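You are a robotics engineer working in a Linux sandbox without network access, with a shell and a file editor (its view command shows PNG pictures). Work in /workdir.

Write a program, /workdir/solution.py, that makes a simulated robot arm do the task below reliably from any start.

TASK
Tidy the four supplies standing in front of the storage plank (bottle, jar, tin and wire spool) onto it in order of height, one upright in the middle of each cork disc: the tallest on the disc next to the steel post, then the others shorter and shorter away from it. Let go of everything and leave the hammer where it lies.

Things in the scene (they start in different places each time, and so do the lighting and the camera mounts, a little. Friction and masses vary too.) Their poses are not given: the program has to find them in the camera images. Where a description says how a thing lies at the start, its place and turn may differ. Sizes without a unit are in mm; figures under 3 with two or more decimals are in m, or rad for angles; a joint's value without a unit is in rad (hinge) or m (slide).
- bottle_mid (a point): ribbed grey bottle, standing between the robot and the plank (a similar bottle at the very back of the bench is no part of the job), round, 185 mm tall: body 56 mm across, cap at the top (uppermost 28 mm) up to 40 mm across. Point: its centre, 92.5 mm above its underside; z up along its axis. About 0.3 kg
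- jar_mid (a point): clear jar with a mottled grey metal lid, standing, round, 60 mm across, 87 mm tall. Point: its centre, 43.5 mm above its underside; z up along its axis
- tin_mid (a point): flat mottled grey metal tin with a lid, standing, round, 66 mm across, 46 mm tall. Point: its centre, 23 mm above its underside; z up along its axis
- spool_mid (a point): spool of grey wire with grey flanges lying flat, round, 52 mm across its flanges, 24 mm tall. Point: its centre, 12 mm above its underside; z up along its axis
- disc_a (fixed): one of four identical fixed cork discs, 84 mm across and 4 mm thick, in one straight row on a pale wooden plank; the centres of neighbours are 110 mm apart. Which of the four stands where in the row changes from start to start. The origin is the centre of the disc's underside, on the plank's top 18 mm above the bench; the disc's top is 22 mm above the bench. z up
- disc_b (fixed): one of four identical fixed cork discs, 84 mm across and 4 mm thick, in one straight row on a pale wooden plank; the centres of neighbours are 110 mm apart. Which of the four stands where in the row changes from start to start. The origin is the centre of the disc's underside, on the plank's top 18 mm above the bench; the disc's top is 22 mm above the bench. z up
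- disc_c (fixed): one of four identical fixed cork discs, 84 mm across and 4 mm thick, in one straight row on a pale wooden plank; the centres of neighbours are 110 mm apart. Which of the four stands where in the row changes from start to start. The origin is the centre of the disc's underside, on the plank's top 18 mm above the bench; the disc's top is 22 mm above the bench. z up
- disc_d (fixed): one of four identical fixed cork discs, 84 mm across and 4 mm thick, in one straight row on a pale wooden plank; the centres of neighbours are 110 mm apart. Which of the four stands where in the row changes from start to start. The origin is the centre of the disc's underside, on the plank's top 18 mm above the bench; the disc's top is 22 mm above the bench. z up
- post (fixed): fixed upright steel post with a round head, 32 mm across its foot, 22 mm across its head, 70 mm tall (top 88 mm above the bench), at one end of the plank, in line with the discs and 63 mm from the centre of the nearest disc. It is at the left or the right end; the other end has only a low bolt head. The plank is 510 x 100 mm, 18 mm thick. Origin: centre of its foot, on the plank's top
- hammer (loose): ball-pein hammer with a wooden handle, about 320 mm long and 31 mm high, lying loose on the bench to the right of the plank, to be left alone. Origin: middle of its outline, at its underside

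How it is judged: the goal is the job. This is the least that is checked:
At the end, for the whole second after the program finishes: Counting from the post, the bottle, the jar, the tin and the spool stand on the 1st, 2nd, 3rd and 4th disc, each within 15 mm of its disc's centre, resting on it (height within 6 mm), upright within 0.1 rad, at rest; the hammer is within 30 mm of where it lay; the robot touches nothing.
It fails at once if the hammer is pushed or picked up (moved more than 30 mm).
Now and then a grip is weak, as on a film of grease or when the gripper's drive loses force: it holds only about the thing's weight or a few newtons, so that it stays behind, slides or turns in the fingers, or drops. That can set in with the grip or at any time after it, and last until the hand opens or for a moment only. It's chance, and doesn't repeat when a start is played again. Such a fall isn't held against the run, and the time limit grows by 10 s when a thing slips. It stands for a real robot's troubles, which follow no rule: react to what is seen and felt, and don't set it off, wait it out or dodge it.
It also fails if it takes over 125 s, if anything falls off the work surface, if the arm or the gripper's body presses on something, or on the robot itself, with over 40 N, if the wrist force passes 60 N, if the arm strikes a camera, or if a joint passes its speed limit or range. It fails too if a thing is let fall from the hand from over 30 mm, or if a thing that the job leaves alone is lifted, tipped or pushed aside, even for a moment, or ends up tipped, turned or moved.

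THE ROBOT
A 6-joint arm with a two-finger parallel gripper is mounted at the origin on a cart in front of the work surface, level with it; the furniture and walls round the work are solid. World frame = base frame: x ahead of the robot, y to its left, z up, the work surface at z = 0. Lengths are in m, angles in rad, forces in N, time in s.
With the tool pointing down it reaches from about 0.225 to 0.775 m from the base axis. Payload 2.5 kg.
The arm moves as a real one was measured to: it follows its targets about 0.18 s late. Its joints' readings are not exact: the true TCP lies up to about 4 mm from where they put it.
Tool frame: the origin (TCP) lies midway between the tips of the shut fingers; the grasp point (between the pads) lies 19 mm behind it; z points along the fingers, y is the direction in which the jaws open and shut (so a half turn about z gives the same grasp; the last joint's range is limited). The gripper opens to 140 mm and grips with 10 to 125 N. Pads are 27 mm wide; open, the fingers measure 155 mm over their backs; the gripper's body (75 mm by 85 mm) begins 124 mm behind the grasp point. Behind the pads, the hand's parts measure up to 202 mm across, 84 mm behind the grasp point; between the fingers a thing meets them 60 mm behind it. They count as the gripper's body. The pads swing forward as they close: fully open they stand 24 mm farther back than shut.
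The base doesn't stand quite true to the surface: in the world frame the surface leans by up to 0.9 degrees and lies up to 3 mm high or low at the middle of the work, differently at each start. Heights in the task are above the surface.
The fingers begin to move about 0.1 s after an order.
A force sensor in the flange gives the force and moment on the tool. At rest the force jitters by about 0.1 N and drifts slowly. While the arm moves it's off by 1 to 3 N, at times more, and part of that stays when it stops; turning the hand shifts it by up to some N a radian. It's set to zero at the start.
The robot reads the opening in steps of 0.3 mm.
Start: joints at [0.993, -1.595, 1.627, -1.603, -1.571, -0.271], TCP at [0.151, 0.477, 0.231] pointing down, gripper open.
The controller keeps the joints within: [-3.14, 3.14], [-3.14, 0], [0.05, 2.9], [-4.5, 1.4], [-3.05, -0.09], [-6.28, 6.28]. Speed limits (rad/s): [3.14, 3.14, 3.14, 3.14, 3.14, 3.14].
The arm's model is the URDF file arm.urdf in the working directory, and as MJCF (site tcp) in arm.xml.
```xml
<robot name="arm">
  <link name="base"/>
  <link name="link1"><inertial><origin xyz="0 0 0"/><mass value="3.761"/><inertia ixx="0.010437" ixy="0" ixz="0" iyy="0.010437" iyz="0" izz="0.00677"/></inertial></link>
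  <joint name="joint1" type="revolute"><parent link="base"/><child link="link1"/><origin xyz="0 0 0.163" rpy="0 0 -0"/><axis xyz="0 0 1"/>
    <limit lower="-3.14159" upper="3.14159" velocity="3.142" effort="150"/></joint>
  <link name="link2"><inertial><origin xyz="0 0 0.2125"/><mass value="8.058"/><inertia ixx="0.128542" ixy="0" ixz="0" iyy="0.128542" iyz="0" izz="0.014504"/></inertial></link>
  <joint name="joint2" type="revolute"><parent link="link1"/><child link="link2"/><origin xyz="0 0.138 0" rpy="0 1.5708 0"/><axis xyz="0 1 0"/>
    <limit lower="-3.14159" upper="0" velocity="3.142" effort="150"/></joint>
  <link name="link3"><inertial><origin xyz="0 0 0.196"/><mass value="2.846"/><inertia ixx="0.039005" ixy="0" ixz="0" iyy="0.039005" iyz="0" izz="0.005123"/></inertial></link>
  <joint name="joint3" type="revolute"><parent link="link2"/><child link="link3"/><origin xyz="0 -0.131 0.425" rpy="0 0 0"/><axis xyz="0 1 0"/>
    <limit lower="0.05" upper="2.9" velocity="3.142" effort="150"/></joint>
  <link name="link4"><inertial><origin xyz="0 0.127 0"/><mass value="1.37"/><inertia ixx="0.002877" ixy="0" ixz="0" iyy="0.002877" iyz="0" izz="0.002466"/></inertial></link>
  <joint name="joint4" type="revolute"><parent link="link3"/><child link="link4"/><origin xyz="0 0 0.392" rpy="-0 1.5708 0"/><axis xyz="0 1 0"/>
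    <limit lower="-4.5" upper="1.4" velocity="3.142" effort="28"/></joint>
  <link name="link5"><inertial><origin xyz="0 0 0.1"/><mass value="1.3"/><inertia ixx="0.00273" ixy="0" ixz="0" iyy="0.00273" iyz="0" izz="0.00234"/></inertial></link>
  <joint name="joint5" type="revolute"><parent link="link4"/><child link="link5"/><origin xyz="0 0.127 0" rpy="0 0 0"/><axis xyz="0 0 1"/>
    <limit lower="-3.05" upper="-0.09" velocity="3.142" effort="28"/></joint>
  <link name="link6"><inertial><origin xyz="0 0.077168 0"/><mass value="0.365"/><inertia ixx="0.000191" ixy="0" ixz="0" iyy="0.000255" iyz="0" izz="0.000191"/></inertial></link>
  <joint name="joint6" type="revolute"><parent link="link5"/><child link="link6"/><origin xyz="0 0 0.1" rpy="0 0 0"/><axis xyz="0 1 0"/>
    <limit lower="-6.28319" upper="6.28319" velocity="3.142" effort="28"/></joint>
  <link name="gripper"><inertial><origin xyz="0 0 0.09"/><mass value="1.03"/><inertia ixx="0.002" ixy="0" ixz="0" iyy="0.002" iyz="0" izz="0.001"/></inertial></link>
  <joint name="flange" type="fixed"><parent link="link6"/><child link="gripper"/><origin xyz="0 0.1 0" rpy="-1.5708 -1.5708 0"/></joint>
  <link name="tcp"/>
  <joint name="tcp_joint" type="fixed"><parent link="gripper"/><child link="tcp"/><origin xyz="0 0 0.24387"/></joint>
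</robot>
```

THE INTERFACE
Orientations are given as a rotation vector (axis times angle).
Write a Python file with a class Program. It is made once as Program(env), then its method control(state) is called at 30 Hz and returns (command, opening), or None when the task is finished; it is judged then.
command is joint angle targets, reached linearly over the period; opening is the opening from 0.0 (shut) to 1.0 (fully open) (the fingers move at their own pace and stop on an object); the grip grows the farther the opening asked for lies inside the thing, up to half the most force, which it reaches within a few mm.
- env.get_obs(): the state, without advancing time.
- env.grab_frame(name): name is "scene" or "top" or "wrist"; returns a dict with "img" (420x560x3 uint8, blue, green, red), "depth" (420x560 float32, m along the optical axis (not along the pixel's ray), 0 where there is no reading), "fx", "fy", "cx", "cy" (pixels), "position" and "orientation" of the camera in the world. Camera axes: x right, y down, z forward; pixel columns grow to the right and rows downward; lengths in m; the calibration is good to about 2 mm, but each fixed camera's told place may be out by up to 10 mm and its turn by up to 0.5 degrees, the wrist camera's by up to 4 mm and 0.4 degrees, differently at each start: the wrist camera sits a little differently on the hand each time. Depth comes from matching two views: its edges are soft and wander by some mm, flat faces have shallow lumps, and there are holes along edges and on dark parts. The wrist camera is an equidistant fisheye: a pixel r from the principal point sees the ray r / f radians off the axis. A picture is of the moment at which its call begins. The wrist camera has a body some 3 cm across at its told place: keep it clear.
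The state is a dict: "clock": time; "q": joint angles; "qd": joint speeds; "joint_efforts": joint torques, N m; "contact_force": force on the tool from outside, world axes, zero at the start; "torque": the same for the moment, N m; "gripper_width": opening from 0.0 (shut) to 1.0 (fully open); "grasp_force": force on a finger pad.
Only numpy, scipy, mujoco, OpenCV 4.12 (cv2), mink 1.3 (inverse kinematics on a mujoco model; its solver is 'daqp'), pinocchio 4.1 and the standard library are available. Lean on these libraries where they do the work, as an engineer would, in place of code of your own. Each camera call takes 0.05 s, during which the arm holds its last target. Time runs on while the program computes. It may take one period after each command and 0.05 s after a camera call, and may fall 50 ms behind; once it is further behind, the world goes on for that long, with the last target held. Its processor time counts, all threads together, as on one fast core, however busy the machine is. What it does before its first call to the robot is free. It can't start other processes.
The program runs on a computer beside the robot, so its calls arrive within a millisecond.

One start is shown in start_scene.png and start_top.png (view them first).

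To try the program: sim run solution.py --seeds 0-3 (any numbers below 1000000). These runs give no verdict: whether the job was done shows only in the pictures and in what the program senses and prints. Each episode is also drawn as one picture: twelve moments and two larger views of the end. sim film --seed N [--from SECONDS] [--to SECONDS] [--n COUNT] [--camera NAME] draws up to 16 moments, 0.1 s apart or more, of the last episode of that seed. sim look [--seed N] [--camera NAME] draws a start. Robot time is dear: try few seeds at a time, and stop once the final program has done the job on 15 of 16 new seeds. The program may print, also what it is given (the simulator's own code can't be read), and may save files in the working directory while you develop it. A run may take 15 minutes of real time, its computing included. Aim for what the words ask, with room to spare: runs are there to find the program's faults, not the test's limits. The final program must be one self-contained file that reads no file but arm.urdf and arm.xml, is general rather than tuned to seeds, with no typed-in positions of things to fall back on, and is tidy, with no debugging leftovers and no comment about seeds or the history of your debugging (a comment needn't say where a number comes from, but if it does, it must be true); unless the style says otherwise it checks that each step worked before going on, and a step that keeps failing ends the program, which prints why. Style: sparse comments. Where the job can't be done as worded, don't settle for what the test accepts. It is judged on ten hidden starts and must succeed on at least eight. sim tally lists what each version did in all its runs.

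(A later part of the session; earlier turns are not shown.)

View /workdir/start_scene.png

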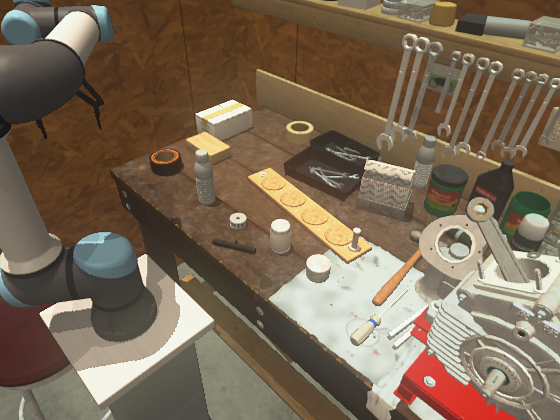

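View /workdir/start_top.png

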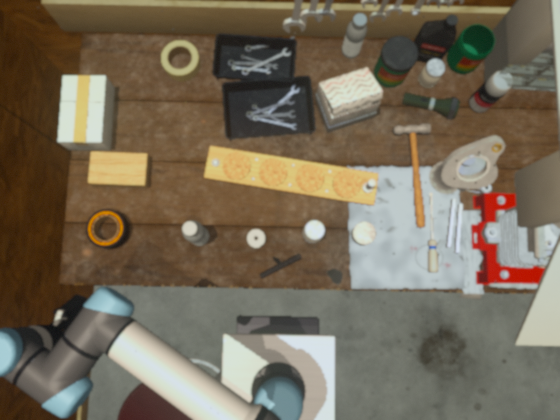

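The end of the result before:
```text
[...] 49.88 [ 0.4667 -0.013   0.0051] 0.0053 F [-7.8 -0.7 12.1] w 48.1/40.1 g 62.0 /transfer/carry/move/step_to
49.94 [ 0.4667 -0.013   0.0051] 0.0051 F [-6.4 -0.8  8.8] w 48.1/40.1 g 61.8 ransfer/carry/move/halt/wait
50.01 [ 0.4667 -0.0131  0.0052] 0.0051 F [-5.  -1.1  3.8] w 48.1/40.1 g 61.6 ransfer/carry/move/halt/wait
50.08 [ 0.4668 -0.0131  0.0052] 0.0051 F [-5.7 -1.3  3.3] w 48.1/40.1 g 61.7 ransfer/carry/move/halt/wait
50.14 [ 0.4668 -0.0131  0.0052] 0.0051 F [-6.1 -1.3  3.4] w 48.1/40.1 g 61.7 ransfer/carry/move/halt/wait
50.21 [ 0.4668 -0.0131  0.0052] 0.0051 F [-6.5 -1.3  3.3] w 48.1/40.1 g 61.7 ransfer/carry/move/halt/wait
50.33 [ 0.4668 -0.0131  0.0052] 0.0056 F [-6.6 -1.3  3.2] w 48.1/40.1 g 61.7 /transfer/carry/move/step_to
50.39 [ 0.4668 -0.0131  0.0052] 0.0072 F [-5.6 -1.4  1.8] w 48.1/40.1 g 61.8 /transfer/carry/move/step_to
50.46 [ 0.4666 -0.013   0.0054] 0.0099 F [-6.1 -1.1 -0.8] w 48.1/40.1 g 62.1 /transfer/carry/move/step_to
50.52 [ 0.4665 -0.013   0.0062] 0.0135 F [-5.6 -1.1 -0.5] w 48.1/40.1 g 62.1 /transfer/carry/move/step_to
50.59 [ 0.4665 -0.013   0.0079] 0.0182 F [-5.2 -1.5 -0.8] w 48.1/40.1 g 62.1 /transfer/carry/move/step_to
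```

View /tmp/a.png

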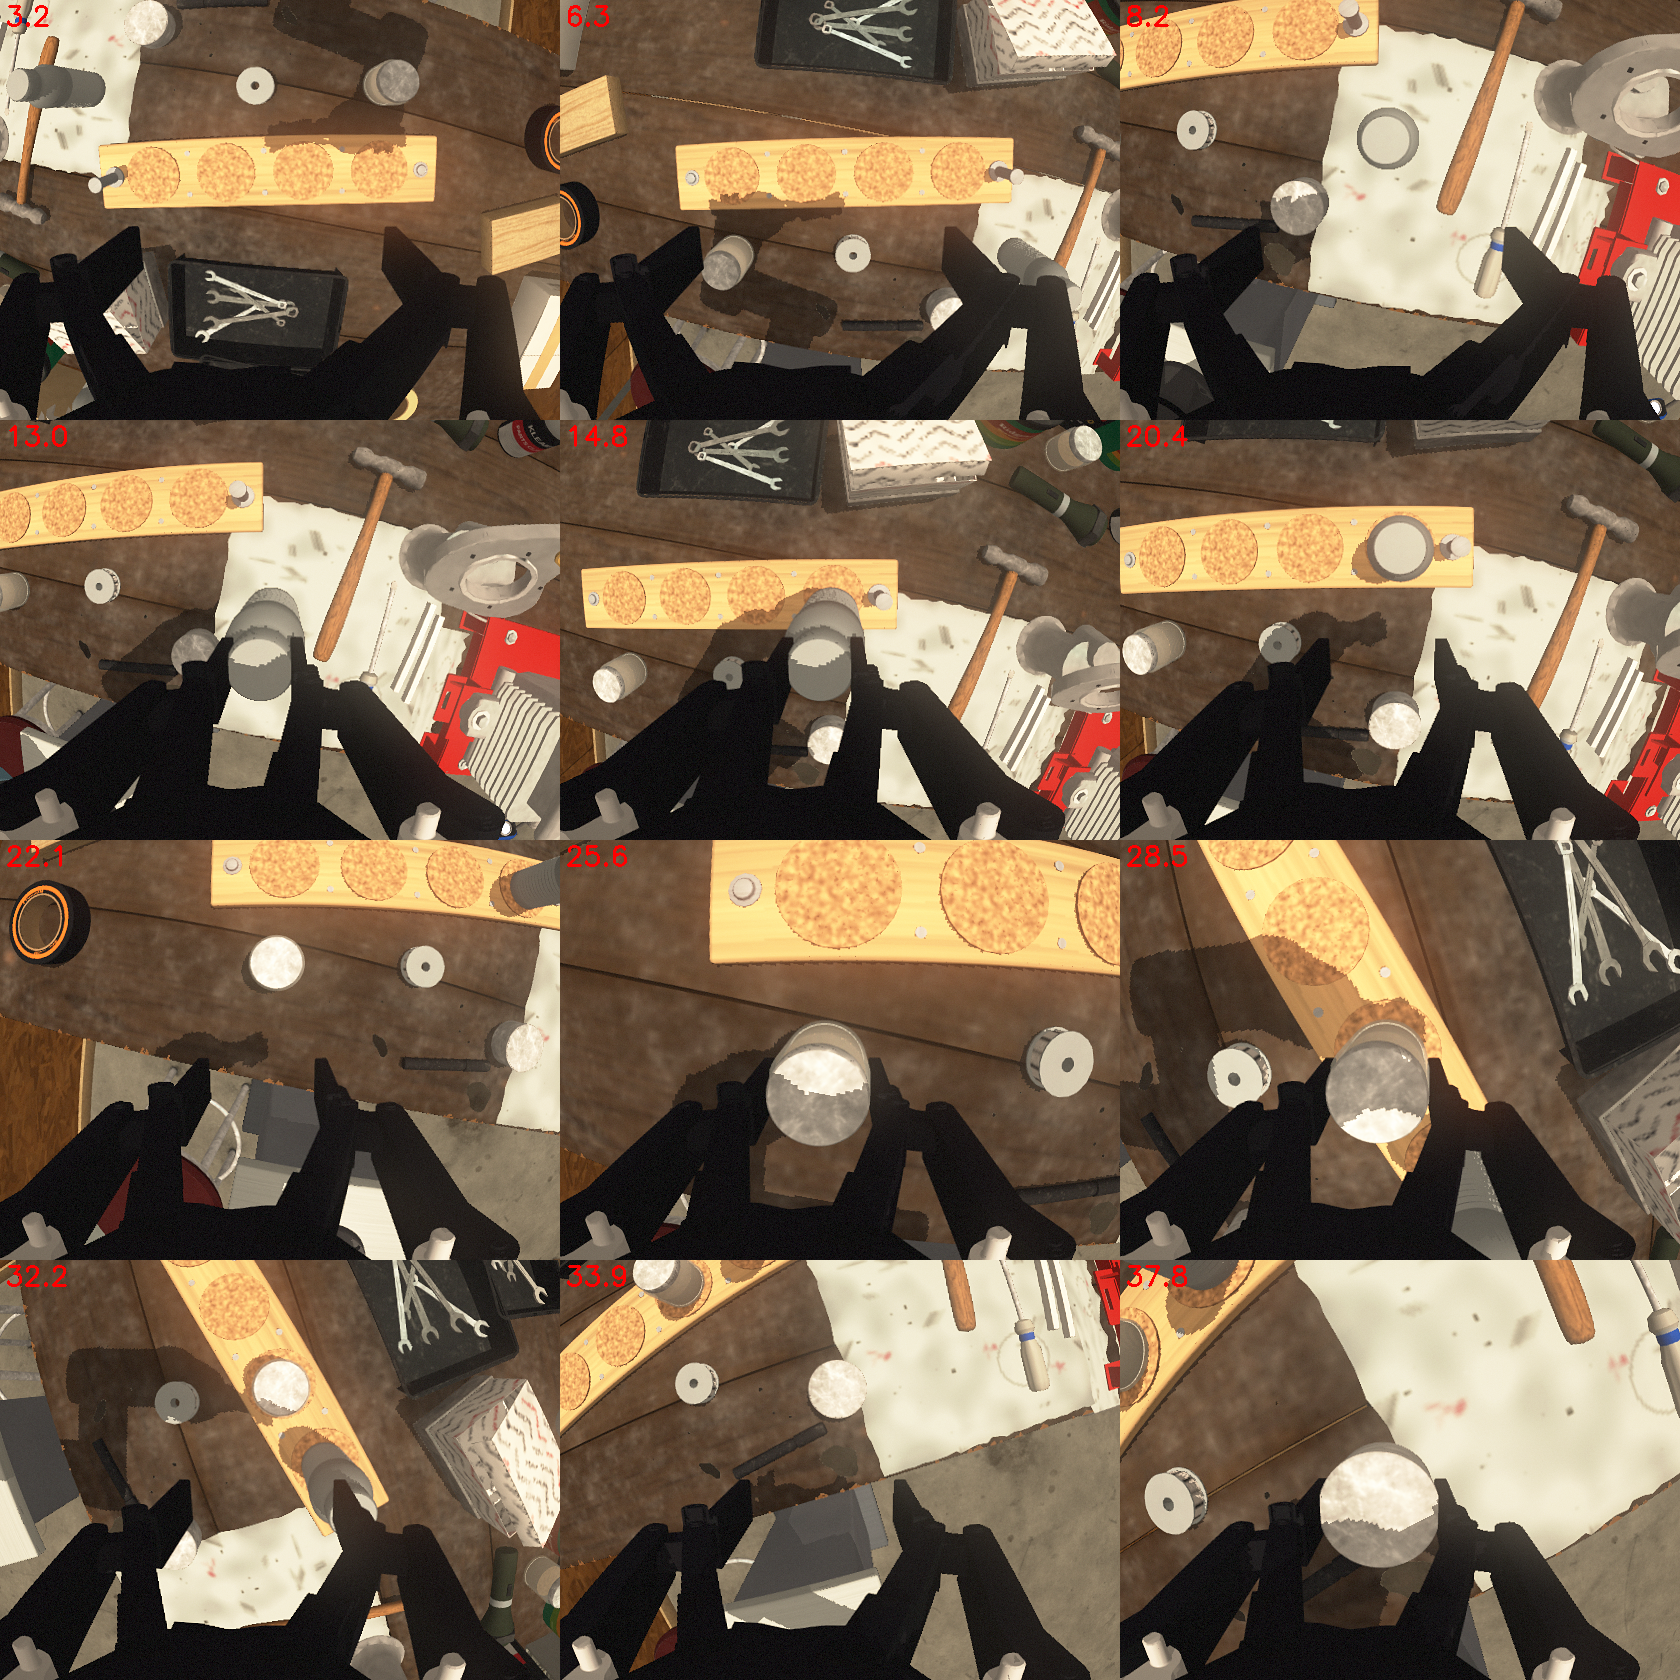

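```bash
cd /workdir; python3 dev/tr.py 22205 26.4 28.5 2; cat > dev/rp.py <<'E'
import sys,glob,time;sys.path[:0]=['/workdir','/workdir/dev']
from u import *
from solution import *
def load(k):
    L,F=pickle.load(open(f'/workdir/dev/log_{k}.pkl','rb'))
    class E:
        i=0
        def get_obs(s): return L[0][0]
        def grab_frame(s,n):
            n,st,f=F[s.i];s.i+=1;p.arm.sense(st);return f
    p=Program(E())
    for _ in p.survey():pass
    return p,L,F
E
python3 - <<'E'
import sys;sys.path.insert(0,'dev')
from rp import *
p,L,F=load(22205)
print([s.centre for s in p.supplies])
p.env.i=3
while p.env.i<len(F):
    sh=p.wrist_shot();v=p.wrist_view(sh);R=sh[2]
    pl=fit_plank(v,p.plank);along=np.clip(p.plank.local(sh[1][:2])[0],-.165,.165)
    d=pl.at(along)-p.plank.at(along)
    print('%.1f'%p.arm.state['clock'],sh[1],'yaw %.2f'%np.arctan2(R[1,0],R[0,0]),'dplank',1000*d.round(4),'%.4f'%(pl.angle-p.plank.angle),v.bench,[(s.name,(1000*(c[:2]-pl.at(a))).round(1)) for s,a in zip(p.supplies,DISC_ALONG) for c in find_standing(v,s,pl)[:1] if np.linalg.norm(c[:2]-s.disc)<.02])
o=np.zeros((500,1600,3),np.uint8)
for k,t in enumerate((13,28.5,41.8,52.9)):
    p.env.i=int(np.argmin([abs(f[1]['clock']-t) for f in F]));P=p.in_tool(p.wrist_shot()[0])
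    P=P[(abs(P[:,0])<.049)&(P[:,2]>-.07)&(P[:,2]<.04)]
    for Q,c in((P[abs(P[:,1])<.06],(0,0,255)),(P[abs(P[:,1])<.008],(255,255,255))):
        o[(300+Q[:,2]*4000).astype(int),(200+400*k+Q[:,0]*4000).astype(int)]=c
    o[:,200+400*k]=90
cv2.imwrite('/tmp/a.png',o)
E
```

View /tmp/a.png

```text
26.41 [0.43   0.1598 0.0757] 0.0798 F [-7.8  0.3 -1.4] w 56.4/48.4 g 62.5 /transfer/carry/move/step_to
26.48 [0.4339 0.1552 0.0778] 0.0797 F [-5.7  0.7 -2.8] w 55.5/48.4 g 68.0 /transfer/carry/move/step_to
26.54 [0.4389 0.1494 0.0787] 0.0796 F [-5.8 -0.6 -2.8] w 55.5/48.4 g 68.0 /transfer/carry/move/step_to
26.61 [0.4446 0.1427 0.0792] 0.0795 F [-5.   0.1 -2.8] w 55.5/48.4 g 68.0 /transfer/carry/move/step_to
26.68 [0.451  0.1353 0.0793] 0.0793 F [-5.4 -0.8 -2.6] w 55.5/48.4 g 68.0 /transfer/carry/move/step_to
26.74 [0.4577 0.1275 0.0793] 0.0792 F [-5.2 -1.  -1.9] w 55.5/48.4 g 68.0 /transfer/carry/move/step_to
26.81 [0.4647 0.1193 0.0793] 0.0791 F [-4.6 -0.8 -2.2] w 55.5/48.4 g 68.0 /transfer/carry/move/step_to
26.88 [0.472  0.1108 0.0792] 0.0790 F [-4.8  0.1 -2.5] w 55.5/48.4 g 68.0 /transfer/carry/move/step_to
26.94 [0.4795 0.1021 0.0791] 0.0789 F [-4.5 -0.1 -2.1] w 55.5/48.4 g 68.0 /transfer/carry/move/step_to
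27.01 [0.4871 0.0933 0.079 ] 0.0787 F [-3.2 -0.4 -2.2] w 55.5/48.4 g 68.0 /transfer/carry/move/step_to
27.07 [0.4948 0.0843 0.0789] 0.0786 F [-3.1 -0.5 -2.5] w 55.5/48.4 g 68.0 /transfer/carry/move/step_to
27.14 [0.5025 0.0753 0.0788] 0.0785 F [-3.  -1.1 -2.3] w 55.5/48.4 g 68.0 /transfer/carry/move/step_to
27.21 [0.5102 0.0663 0.0786] 0.0784 F [-2.1 -0.7 -2.3] w 55.5/48.4 g 68.0 /transfer/carry/move/step_to
27.27 [0.5178 0.0574 0.0785] 0.0783 F [-1.7 -0.3 -2.6] w 55.5/48.4 g 68.0 /transfer/carry/move/step_to
27.34 [0.5253 0.0487 0.0784] 0.0782 F [-1.7 -0.6 -2.5] w 55.5/48.4 g 68.0 /transfer/carry/move/step_to
27.41 [0.5327 0.0401 0.0783] 0.0781 F [-1.8 -0.3 -1.9] w 55.5/48.4 g 68.0 /transfer/carry/move/step_to
27.48 [0.5398 0.0318 0.0782] 0.0780 F [-1.9 -0.8 -2.7] w 55.5/48.4 g 68.0 /transfer/carry/move/step_to
27.54 [0.5466 0.0238 0.078 ] 0.0779 F [-0.2 -0.5 -1.9] w 55.5/48.4 g 68.0 /transfer/carry/move/step_to
27.61 [0.5531 0.0161 0.0779] 0.0778 F [-0.5  0.2 -1.7] w 55.5/48.4 g 68.0 /transfer/carry/move/step_to
27.68 [0.5593 0.0089 0.0778] 0.0777 F [ 0.  -1.1 -1.7] w 55.5/48.4 g 68.0 /transfer/carry/move/step_to
27.74 [0.5651 0.0021 0.0777] 0.0776 F [-1.5 -0.3 -2.2] w 55.5/48.4 g 68.0 /transfer/carry/move/step_to
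27.81 [ 0.5704 -0.0042  0.0776] 0.0776 F [-1.2 -0.3 -2.1] w 55.5/48.4 g 68.0 /transfer/carry/move/step_to
27.88 [ 0.5753 -0.01    0.0775] 0.0775 F [-0.5 -0.1 -3.2] w 55.5/48.4 g 68.0 /transfer/carry/move/step_to
27.94 [ 0.5797 -0.0151  0.0774] 0.0775 F [-0.2  0.1 -2.1] w 55.5/48.4 g 68.0 /transfer/carry/move/step_to
28.01 [ 0.5836 -0.0197  0.0774] 0.0774 F [ 0.7 -0.6 -1.7] w 55.5/48.4 g 68.0 /transfer/carry/move/step_to
28.07 [ 0.587  -0.0236  0.0773] 0.0774 F [ 0.5  0.2 -2.4] w 55.5/48.4 g 68.0 /transfer/carry/move/step_to
28.14 [ 0.5898 -0.0269  0.0773] 0.0774 F [ 0.6  0.4 -2.2] w 55.5/48.4 g 68.0 /transfer/carry/move/step_to
28.21 [ 0.5919 -0.0294  0.0772] 0.0774 F [ 0.6  0.7 -2.9] w 55.5/48.4 g 68.0 /transfer/carry/move/step_to
28.27 [ 0.5935 -0.0313  0.0772] 0.0774 F [ 0.3 -0.6 -2.3] w 55.5/48.4 g 68.0 /transfer/carry/move/step_to
28.34 [ 0.5945 -0.0324  0.0771] 0.0774 F [ 0.9  0.  -2.4] w 55.5/48.4 g 68.0 /transfer/carry/move/step_to
28.41 [ 0.595  -0.0331  0.0771] 0.0774 F [ 0.6 -0.2 -2.6] w 55.5/48.4 g 68.0 /transfer/carry/move/step_to
28.48 [ 0.5953 -0.0334  0.0771] 0.0774 F [ 0.5 -0.1 -2. ] w 55.5/48.4 g 68.0 /transfer/carry/move/step_to
[array([ 0.5249, -0.2802,  0.0918]), array([0.4267, 0.1571, 0.0435]), array([ 0.4074, -0.1854,  0.0217]), array([ 0.468 , -0.0177,  0.0117])]
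3.2 [0.5804 0.0343 0.32  ] yaw -2.92 dplank [-0.   0.1] 0.0002 [-0.0195 -0.0028  0.0109] []
6.3 [0.5804 0.0343 0.32  ] yaw 0.22 dplank [ 0.1 -0.1] 0.0003 [-0.0195 -0.0028  0.0108] []
8.2 [ 0.4564 -0.2853  0.245 ] yaw 0.24 dplank [-5.4  5.8] -0.0024 [-0.0222  0.      0.0119] []
13.0 [ 0.5111 -0.2711  0.3137] yaw 0.24 dplank [-5.7  4.5] -0.0017 [-0.0222  0.0002  0.0124] []
14.8 [ 0.6218 -0.1407  0.3113] yaw 0.24 dplank [-3.8  0.5] 0.0008 [-0.0207 -0.0005  0.0122] []
20.4 [ 0.5537 -0.1458  0.2451] yaw 0.24 dplank [-3.2  2.4] -0.0009 [-0.0217 -0.0008  0.0118] [('bottle', array([ 1.2, -2.7]))]
22.1 [0.3582 0.1515 0.245 ] yaw 0.24 dplank [3.1 3.3] 0.0017 [-0.021  -0.0046  0.0095] []
25.6 [0.4279 0.1629 0.0426] yaw 0.24 dplank [3.2 3.1] 0.0119 [ 0.0542 -0.0161 -0.0187] []
28.5 [ 0.5954 -0.0335  0.0771] yaw 1.29 dplank [-0.   0.1] -0.0004 [-0.0171  0.0006  0.0094] []
32.2 [ 0.5661 -0.0956  0.245 ] yaw 1.29 dplank [-2.   1.5] -0.0028 [-0.0198 -0.0018  0.0108] [('jar', array([ 0.7, -4.4]))]
33.9 [ 0.3455 -0.1557  0.245 ] yaw -0.28 dplank [-3.1  7.8] -0.0000 [-0.0202  0.0003  0.0095] [('jar', array([-6.7, -3.2]))]
37.8 [ 0.4037 -0.1787  0.0491] yaw -0.46 dplank [-3.2  5.5] -0.0035 [-0.0211 -0.0017  0.0101] []
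41.8 [0.5691 0.0731 0.0461] yaw -0.63 dplank [ 2.2 -0.3] 0.0014 [-0.0177 -0.0034  0.0095] []
45.8 [0.5213 0.1221 0.245 ] yaw -0.63 dplank [2.8 0.4] 0.0028 [-0.0194 -0.0048  0.0104] [('jar', array([-0.4, -2.6])), ('tin', array([-4.9,  0.8]))]
47.1 [ 0.3996 -0.0228  0.245 ] yaw 0.24 dplank [-0.5  4.9] -0.0002 [-0.021  -0.0022  0.0096] [('jar', array([-7.7, -5.4])), ('tin', array([-6.7, -0. ]))]
Traceback (most recent call last):
  File "<stdin>", line 7, in <module>
  File "/workdir/solution.py", line 480, in wrist_view
    return View(points[points[:, 2] > 0.01] @ rotation.T + position)
  File "/workdir/solution.py", line 177, in __init__
    raise Failure("the bench is not in view")
solution.Failure: the bench is not in view
```

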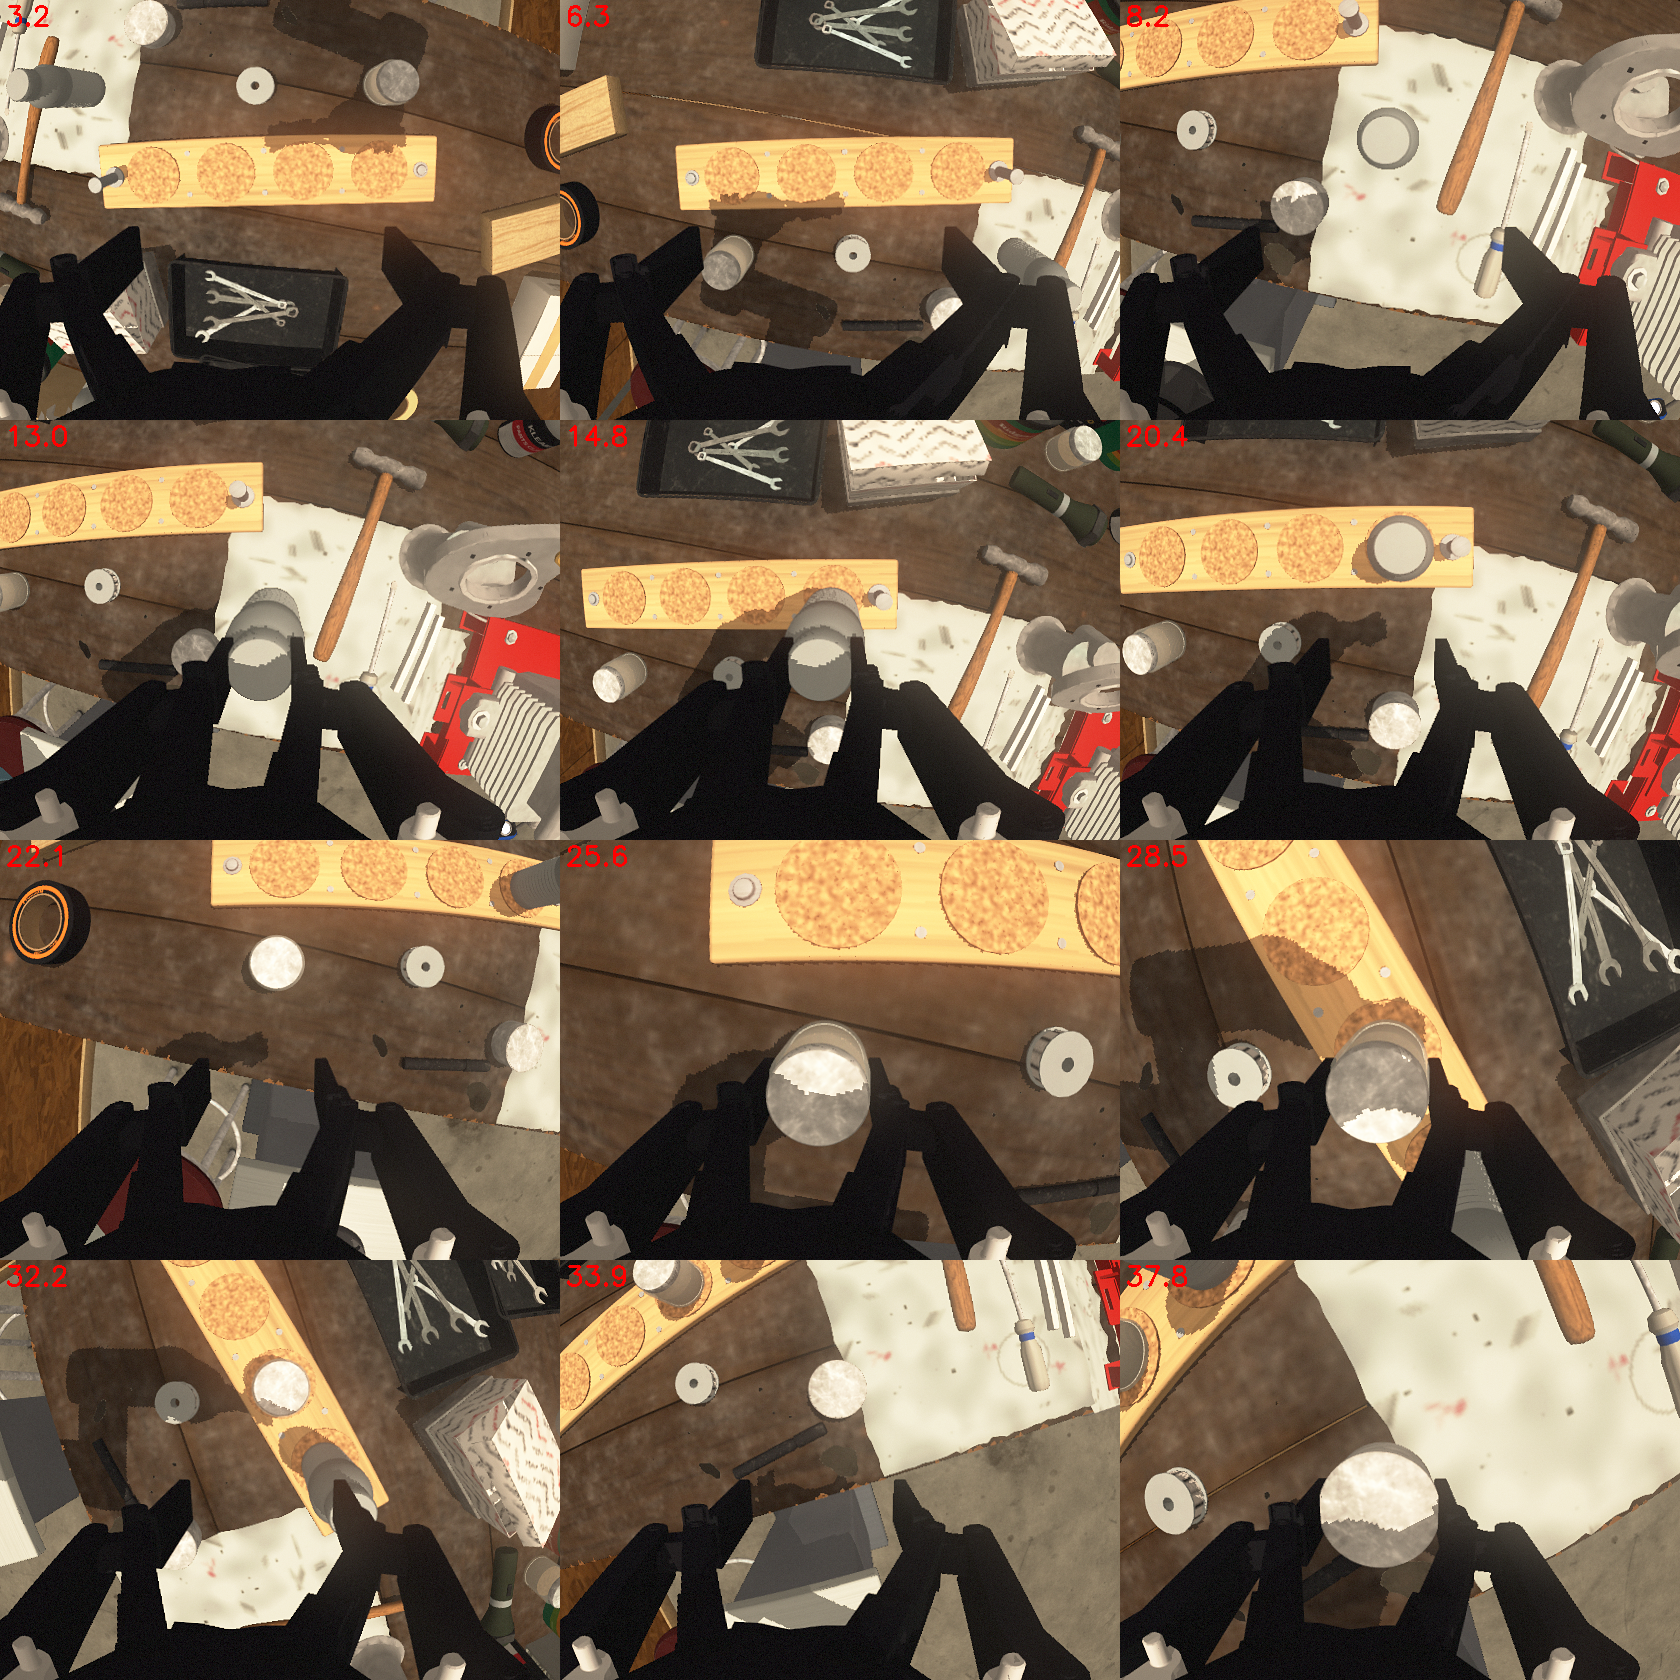

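```bash
cd /workdir; cat > dev/ed.py <<'E'
s=open('/workdir/solution.py').read()
def rep(a,b):
    global s
    assert s.count(a)==1,(s.count(a),a)
    s=s.replace(a,b)
def between(a,b,new):
    global s
    i=s.index(a);j=s.index(b,i) if b else len(s)
    s=s[:i]+new+s[j:]
def save(): open('/workdir/solution.py','w').write(s)
E
PYTHONPATH=dev python3 - <<'E'
from ed import *
between("    def calibrate(","        plank = self.calibrate",'''    def calibrate(self, shots, guess):
        """Finds the camera mount's tilt and shift from a half turn of the hand, its twist from a step aside."""
        turned, above, aside = shots
        rotation = above[2]
        normals = [np.r_[-self.wrist_view(shot).bench[:2], 1] for shot in (above, turned)]
        tilt = np.cross(*normals) / 2
        first, second = (fit_plank(self.wrist_view(shot), guess) for shot in (above, aside))
        step = aside[1] - above[1]
        twist = np.cross(np.r_[second.centre - first.centre, 0], step) / (step @ step)
        self.mount_turn = Rotation.from_rotvec(rotation.T @ (tilt + twist)).as_matrix()
        first, second = (fit_plank(self.wrist_view(shot), guess) for shot in (above, turned))
        self.mount_shift = rotation.T @ np.r_[second.centre - first.centre, 0] / 2
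        if np.linalg.norm(self.mount_shift) > 0.015 or np.linalg.norm(tilt + twist) > 0.07:
            raise Failure("the wrist camera's views of the plank disagree")
        return Plank((first.centre + second.centre) / 2, (first.angle + second.angle) / 2)

    def survey(self):
        top = self.top_view()
        rough = fit_plank(top, match_plank(top))
        yaw = rough.across()
        aside = rough.at(-0.14) - 0.14 * heading(yaw)
        shots = []
        for place, turn in ((rough.centre, np.pi), (rough.centre, 0), (aside, 0)):
            yield from self.arm.move(np.r_[place, SURVEY_HEIGHT, yaw + turn, 0], settle=0.5)
            shots.append(self.wrist_shot())
''')
rep("face_post(views[0], plank), views[0].bench","face_post(views[1], plank), views[1].bench")
rep('''            heights[supply.footprint(0.008)] = np.nan
        self.fine_map = np.fmin(self.fine_map, heights)
''','''            self.fine_map[supply.footprint(0.009)] = np.nan
''')
rep('''grow(unknown_as(view.heights, 0), CELL))
''','''grow(unknown_as(view.heights, 0), CELL))
        self.fine_map = np.fmin(self.fine_map, heights)
''')
rep("scores[k] = room - 0.3 *","scores[k] = 2 * np.log(room) - 0.3 *")
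between("    def jaws(","# ----",'''    def release(self, opening):
        yield from self.ramp_jaws(self.width() + 0.006)
        self.opening = max(opening, self.opening)
        yield from self.wait(0.25)

    def ramp_jaws(self, opening):
        for self.opening in np.linspace(self.opening, opening, int(abs(opening - self.opening) / (JAW_SPEED * DT)) + 2):
            yield self.command()

    def holding(self):
        return self.width() > self.opening + 0.002

    def firm(self):
        return self.holding() and self.state["grasp_force"] > FIRM_GRIP


''')
rep("SQUEEZE = 0.008\n","JAW_SPEED = 0.07\nSQUEEZE = 0.011\nFIRM_GRIP = 25.0\n")
between("    def check_hold(",None,'''    def check_hold(self, supply, grip):
        """Whether the supply is in the hand; updates the grip if it has slid or turned."""
        if self.arm.holding() and grip.by_top:
            seen = find_in_hand(self.in_tool(self.wrist_shot()[0]), supply)
            if seen:
                top, axis = seen
                grip.axis = axis if abs(axis[0]) > 0.04 else -UP
                grip.base = top - supply.height * grip.axis
        return self.arm.holding()

    def transfer(self, supply):
        """One try at moving the supply to its disc. Ends with the jaws open; returns what went wrong."""
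        arm = self.arm
        grip = self.plan_grip(supply)
        if grip is None:
            raise Failure(f"there is no room to grip the {supply.name}")
        goals = [self.standing_pose(supply, grip, yaw)
                 for yaw in self.plank.across() + np.radians(np.arange(-180, 181, 10))]
        best = self.roomiest(goals, grip.width, supply)
        if best is None:
            raise Failure(f"there is no room to set the {supply.name} down")

        arm.opening = grip.width + JAW_PLAY
        yield from arm.move(np.r_[grip.pose[:2], TRAVEL_HEIGHT, grip.pose[3:]], settle=0)
        above = np.r_[grip.pose[:2], plane_z(self.bench, grip.pose) + supply.peak() + 0.01, grip.pose[3:]]
        if not ((yield from arm.move(above, stop=arm.bumped, settle=0))
                and (yield from arm.move(grip.pose, speed=0.07, stop=arm.bumped, settle=0.1))):
            return "the fingers met something on the way down"
        yield from arm.ramp_jaws(grip.width - SQUEEZE)
        yield from arm.wait(0.3)
        if arm.firm() and arm.width() < grip.width + 0.005:
            trouble = yield from self.carry(supply, grip, goals[best][3])
            middle = grip.base + grip.axis * supply.height / 2
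            supply.centre = arm.pose[:3] + hand_rotation(*arm.pose[3:]) @ middle
        else:
            trouble = "the fingers got no firm hold"
        yield from arm.release(grip.width + JAW_PLAY)
        return trouble

    def carry(self, supply, grip, yaw):
        arm = self.arm

        def upset():
            return not arm.holding() or arm.bumped()

        for _ in range(3):
            path = self.plan_carry(supply, grip, arm.pose, self.standing_pose(supply, grip, yaw))
            yield from arm.move(np.r_[path[0, :3], arm.pose[3:]], path[0], speed=0.12,
                                stop=lambda: not arm.holding(), settle=0.2)
            if not self.check_hold(supply, grip):
                return "it slipped out on lifting"
            arrived = yield from arm.move(*path, speed=0.18, stop=upset, settle=0.2)
            if not self.check_hold(supply, grip):
                return "it slipped out on the way"
            if arrived:
                goal = self.standing_pose(supply, grip, yaw)
                yield from arm.move(goal + [0, 0, 0.006, 0, 0], speed=0.08, stop=upset)
                yield from arm.touch_down(goal[2] - 0.008)
                return None
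        raise Failure(f"the {supply.name} keeps meeting something on the way")
''')
save()
E
python3 dev/mk.py; sim run dev/t.py --seeds 2-5
```

```text
seed 2: ran (62.88 s, 0.71 s of it while the program computed)
  peaks (forces smoothed over 0.04 s; joint_speed as a share of its limit): {'wrist_N': 14.61, 'joint_speed': 0.68}
  printed:
     10.4 s    spot bottle True [0.5603 0.3222 0.0931] [0. 0. 1.]
     14.1 s    hold bottle True top [  1.9   0.  -28.5] ax -0.000 w 0.0344 F 62 z 0.195
     16.5 s    hold bottle True top [  2.1   0.  -28.5] ax -0.000 w 0.0344 F 62 z 0.194
     20.1 s  bottle placed
     21.4 s    spot jar True [ 0.499  -0.0884  0.0432] [0. 0. 1.]
     27.2 s    spot jar True [ 0.4984 -0.086   0.0432] [0. 0. 1.]
     27.2 s  jar: the fingers got no firm hold
     31.6 s    hold jar True top [  2.4   0.  -45.4] ax -0.000 w 0.0556 F 63 z 0.076
     33.2 s    hold jar True top [  2.4   0.  -45.4] ax -0.000 w 0.0556 F 63 z 0.076
     36.9 s  jar placed
     38.3 s    spot tin True [0.443  0.0401 0.0221] [0. 0. 1.]
     42.5 s    hold tin True top [  2.7   0.  -36.7] ax -0.000 w 0.0635 F 63 z 0.045
     44.8 s    hold tin True top [  2.7   0.  -36.6] ax -0.000 w 0.0635 F 63 z 0.043
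     48.7 s  tin placed
     50.2 s    spot spool True [ 0.3997 -0.1885  0.0112] [0. 0. 1.]
     54.3 s    hold spool True top [  1.5   0.  -19.3] ax -0.000 w 0.0484 F 62 z 0.038
     56.5 s    hold spool True top [  1.5   0.  -19.3] ax -0.000 w 0.0487 F 55 z 0.037
     60.3 s  spool placed
     61.5 s  done: bottle 6.7 mm off, jar 3.7 mm off, tin 4.5 mm off, spool 7.0 mm off
    log 52922 shift [ 0.0044 -0.0018  0.    ] [ 0.0019  0.0002 -0.0223]
seed 3: ran (58.13 s, 0.77 s of it while the program computed)
  peaks (forces smoothed over 0.04 s; joint_speed as a share of its limit): {'wrist_N': 12.56, 'joint_speed': 0.7}
  printed:
      9.3 s    spot bottle True [0.4938 0.1033 0.0923] [0. 0. 1.]
     13.0 s    hold bottle True top [  2.    0.  -28.2] ax -0.000 w 0.0347 F 61 z 0.194
     14.7 s    hold bottle True top [  1.8   0.  -28.1] ax -0.000 w 0.0347 F 61 z 0.195
     18.1 s  bottle placed
     19.5 s    spot jar True [0.3996 0.3078 0.0435] [0. 0. 1.]
     23.9 s    hold jar True top [  2.2   0.  -44.7] ax -0.000 w 0.0561 F 63 z 0.078
     26.8 s    hold jar True top [  2.4   0.  -44.7] ax -0.000 w 0.0561 F 63 z 0.080
     30.6 s  jar placed
     32.6 s    spot tin True [ 0.466  -0.2042  0.0214] [0. 0. 1.]
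     36.8 s    hold tin True top [  2.6   0.  -35.6] ax -0.000 w 0.0633 F 63 z 0.046
     39.3 s    hold tin True top [  2.7   0.  -35.5] ax -0.000 w 0.0633 F 63 z 0.049
     43.3 s  tin placed
     44.6 s    spot spool True [ 0.4641 -0.0643  0.0114] [0. 0. 1.]
     48.6 s    hold spool True top [  1.9   0.  -18.8] ax -0.000 w 0.0481 F 62 z 0.041
     50.3 s    hold spool True top [  2.1   0.  -18.8] ax -0.000 w 0.0481 F 62 z 0.042
     54.2 s  spool placed
     55.6 s    spot bottle True [0.5814 0.2222 0.1143] [0. 0. 1.]
     56.7 s  done: bottle 2.4 mm off, jar 4.0 mm off, tin 4.9 mm off, spool 6.9 mm off
    log 83678 shift [ 0.0007 -0.0022  0.    ] [-0.0038  0.0025 -0.0246]
seed 4: ran (68.48 s, 0.68 s of it while the program computed)
  peaks (forces smoothed over 0.04 s; joint_speed as a share of its limit): {'wrist_N': 10.83, 'joint_speed': 0.65}
  printed:
      9.2 s    spot bottle True [ 0.4574 -0.1271  0.092 ] [0. 0. 1.]
     12.9 s    hold bottle True top [  1.8   0.  -28.1] ax -0.000 w 0.0352 F 61 z 0.195
     14.6 s    hold bottle True top [  1.8   0.  -28.1] ax -0.000 w 0.0352 F 61 z 0.193
     18.1 s  bottle placed
     20.1 s    spot jar True [0.4778 0.2815 0.0436] [0. 0. 1.]
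     24.6 s    hold jar True top [  2.3   0.  -44.7] ax -0.000 w 0.0561 F 63 z 0.078
     28.1 s    hold jar True top [  2.3   0.  -44.7] ax -0.000 w 0.0561 F 63 z 0.079
     32.0 s  jar placed
     33.4 s    spot tin True [ 0.4066 -0.2398  0.0215] [0. 0. 1.]
     37.6 s    hold tin True top [  2.3   0.  -35.6] ax -0.000 w 0.0635 F 63 z 0.049
     42.6 s    hold tin True top [  2.4   0.  -35.6] ax -0.000 w 0.0635 F 63 z 0.045
     46.5 s  tin placed
     47.8 s    spot spool True [ 0.5068 -0.0141  0.0115] [0. 0. 1.]
     53.3 s    spot spool True [ 0.5069 -0.0101  0.0117] [0. 0. 1.]
     53.3 s  spool: the fingers got no firm hold
     57.4 s    hold spool True top [  2.2   0.  -18.7] ax -0.000 w 0.0481 F 62 z 0.042
     59.7 s    hold spool True top [  2.1   0.  -18.7] ax -0.000 w 0.0481 F 62 z 0.039
     63.5 s  spool placed
     65.0 s    spot tin True [0.6227 0.0625 0.0441] [0. 0. 1.]
     66.1 s    spot spool True [0.6247 0.1723 0.0336] [0. 0. 1.]
     67.1 s  done: bottle 5.2 mm off, jar 2.1 mm off, tin 5.2 mm off, spool 4.0 mm off
    log 82664 shift [-0.0001 -0.0024  0.    ] [-0.0021  0.0027 -0.0323]
seed 5: ran (61.45 s, 0.6 s of it while the program computed)
  peaks (forces smoothed over 0.04 s; joint_speed as a share of its limit): {'wrist_N': 12.46, 'joint_speed': 0.66}
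  printed:
      9.0 s    spot bottle True [0.4694 0.0158 0.0925] [0. 0. 1.]
     12.8 s    hold bottle True top [  1.6   0.  -28.4] ax -0.000 w 0.0349 F 61 z 0.191
     14.2 s    hold bottle True top [  1.7   0.  -28.3] ax -0.000 w 0.0349 F 61 z 0.190
     17.7 s  bottle placed
     18.8 s    spot jar True [ 0.4953 -0.1237  0.0432] [0. 0. 1.]
     23.2 s    hold jar True top [  2.4   0.  -44.8] ax -0.000 w 0.0561 F 63 z 0.078
     25.7 s    hold jar True top [  2.1   0.  -44.9] ax -0.000 w 0.0561 F 63 z 0.080
     29.6 s  jar placed
     31.2 s    spot tin True [0.3857 0.2631 0.0225] [0. 0. 1.]
     35.5 s    hold tin True top [  2.2   0.  -36.1] ax -0.000 w 0.0635 F 63 z 0.048
     37.3 s    hold tin True top [  2.3   0.  -36.1] ax -0.000 w 0.0635 F 63 z 0.046
     41.2 s  tin placed
     43.4 s    spot spool True [ 0.4459 -0.2229  0.0111] [0. 0. 1.]
     47.5 s    hold spool True top [  1.9   0.  -18.9] ax -0.000 w 0.0484 F 62 z 0.038
     52.7 s    hold spool True top [  1.9   0.  -18.8] ax -0.000 w 0.0484 F 62 z 0.045
     56.7 s  spool placed
     57.9 s    spot tin True [0.544  0.1942 0.0444] [0. 0. 1.]
     59.0 s    spot spool True [0.5152 0.2998 0.0342] [0. 0. 1.]
     60.1 s  done: bottle 1.9 mm off, jar 3.2 mm off, tin 3.8 mm off, spool 2.4 mm off
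    log 86506 shift [-0.0015 -0.0022 -0.    ] [-0.0003  0.0002 -0.023 ]
seed 2 drawn, picture: /workdir/pics/film_8_2.png
seed 3 drawn, picture: /workdir/pics/film_8_3.png
seed 4 drawn, picture: /workdir/pics/film_8_4.png
seed 5 drawn, picture: /workdir/pics/film_8_5.png
4 run
```

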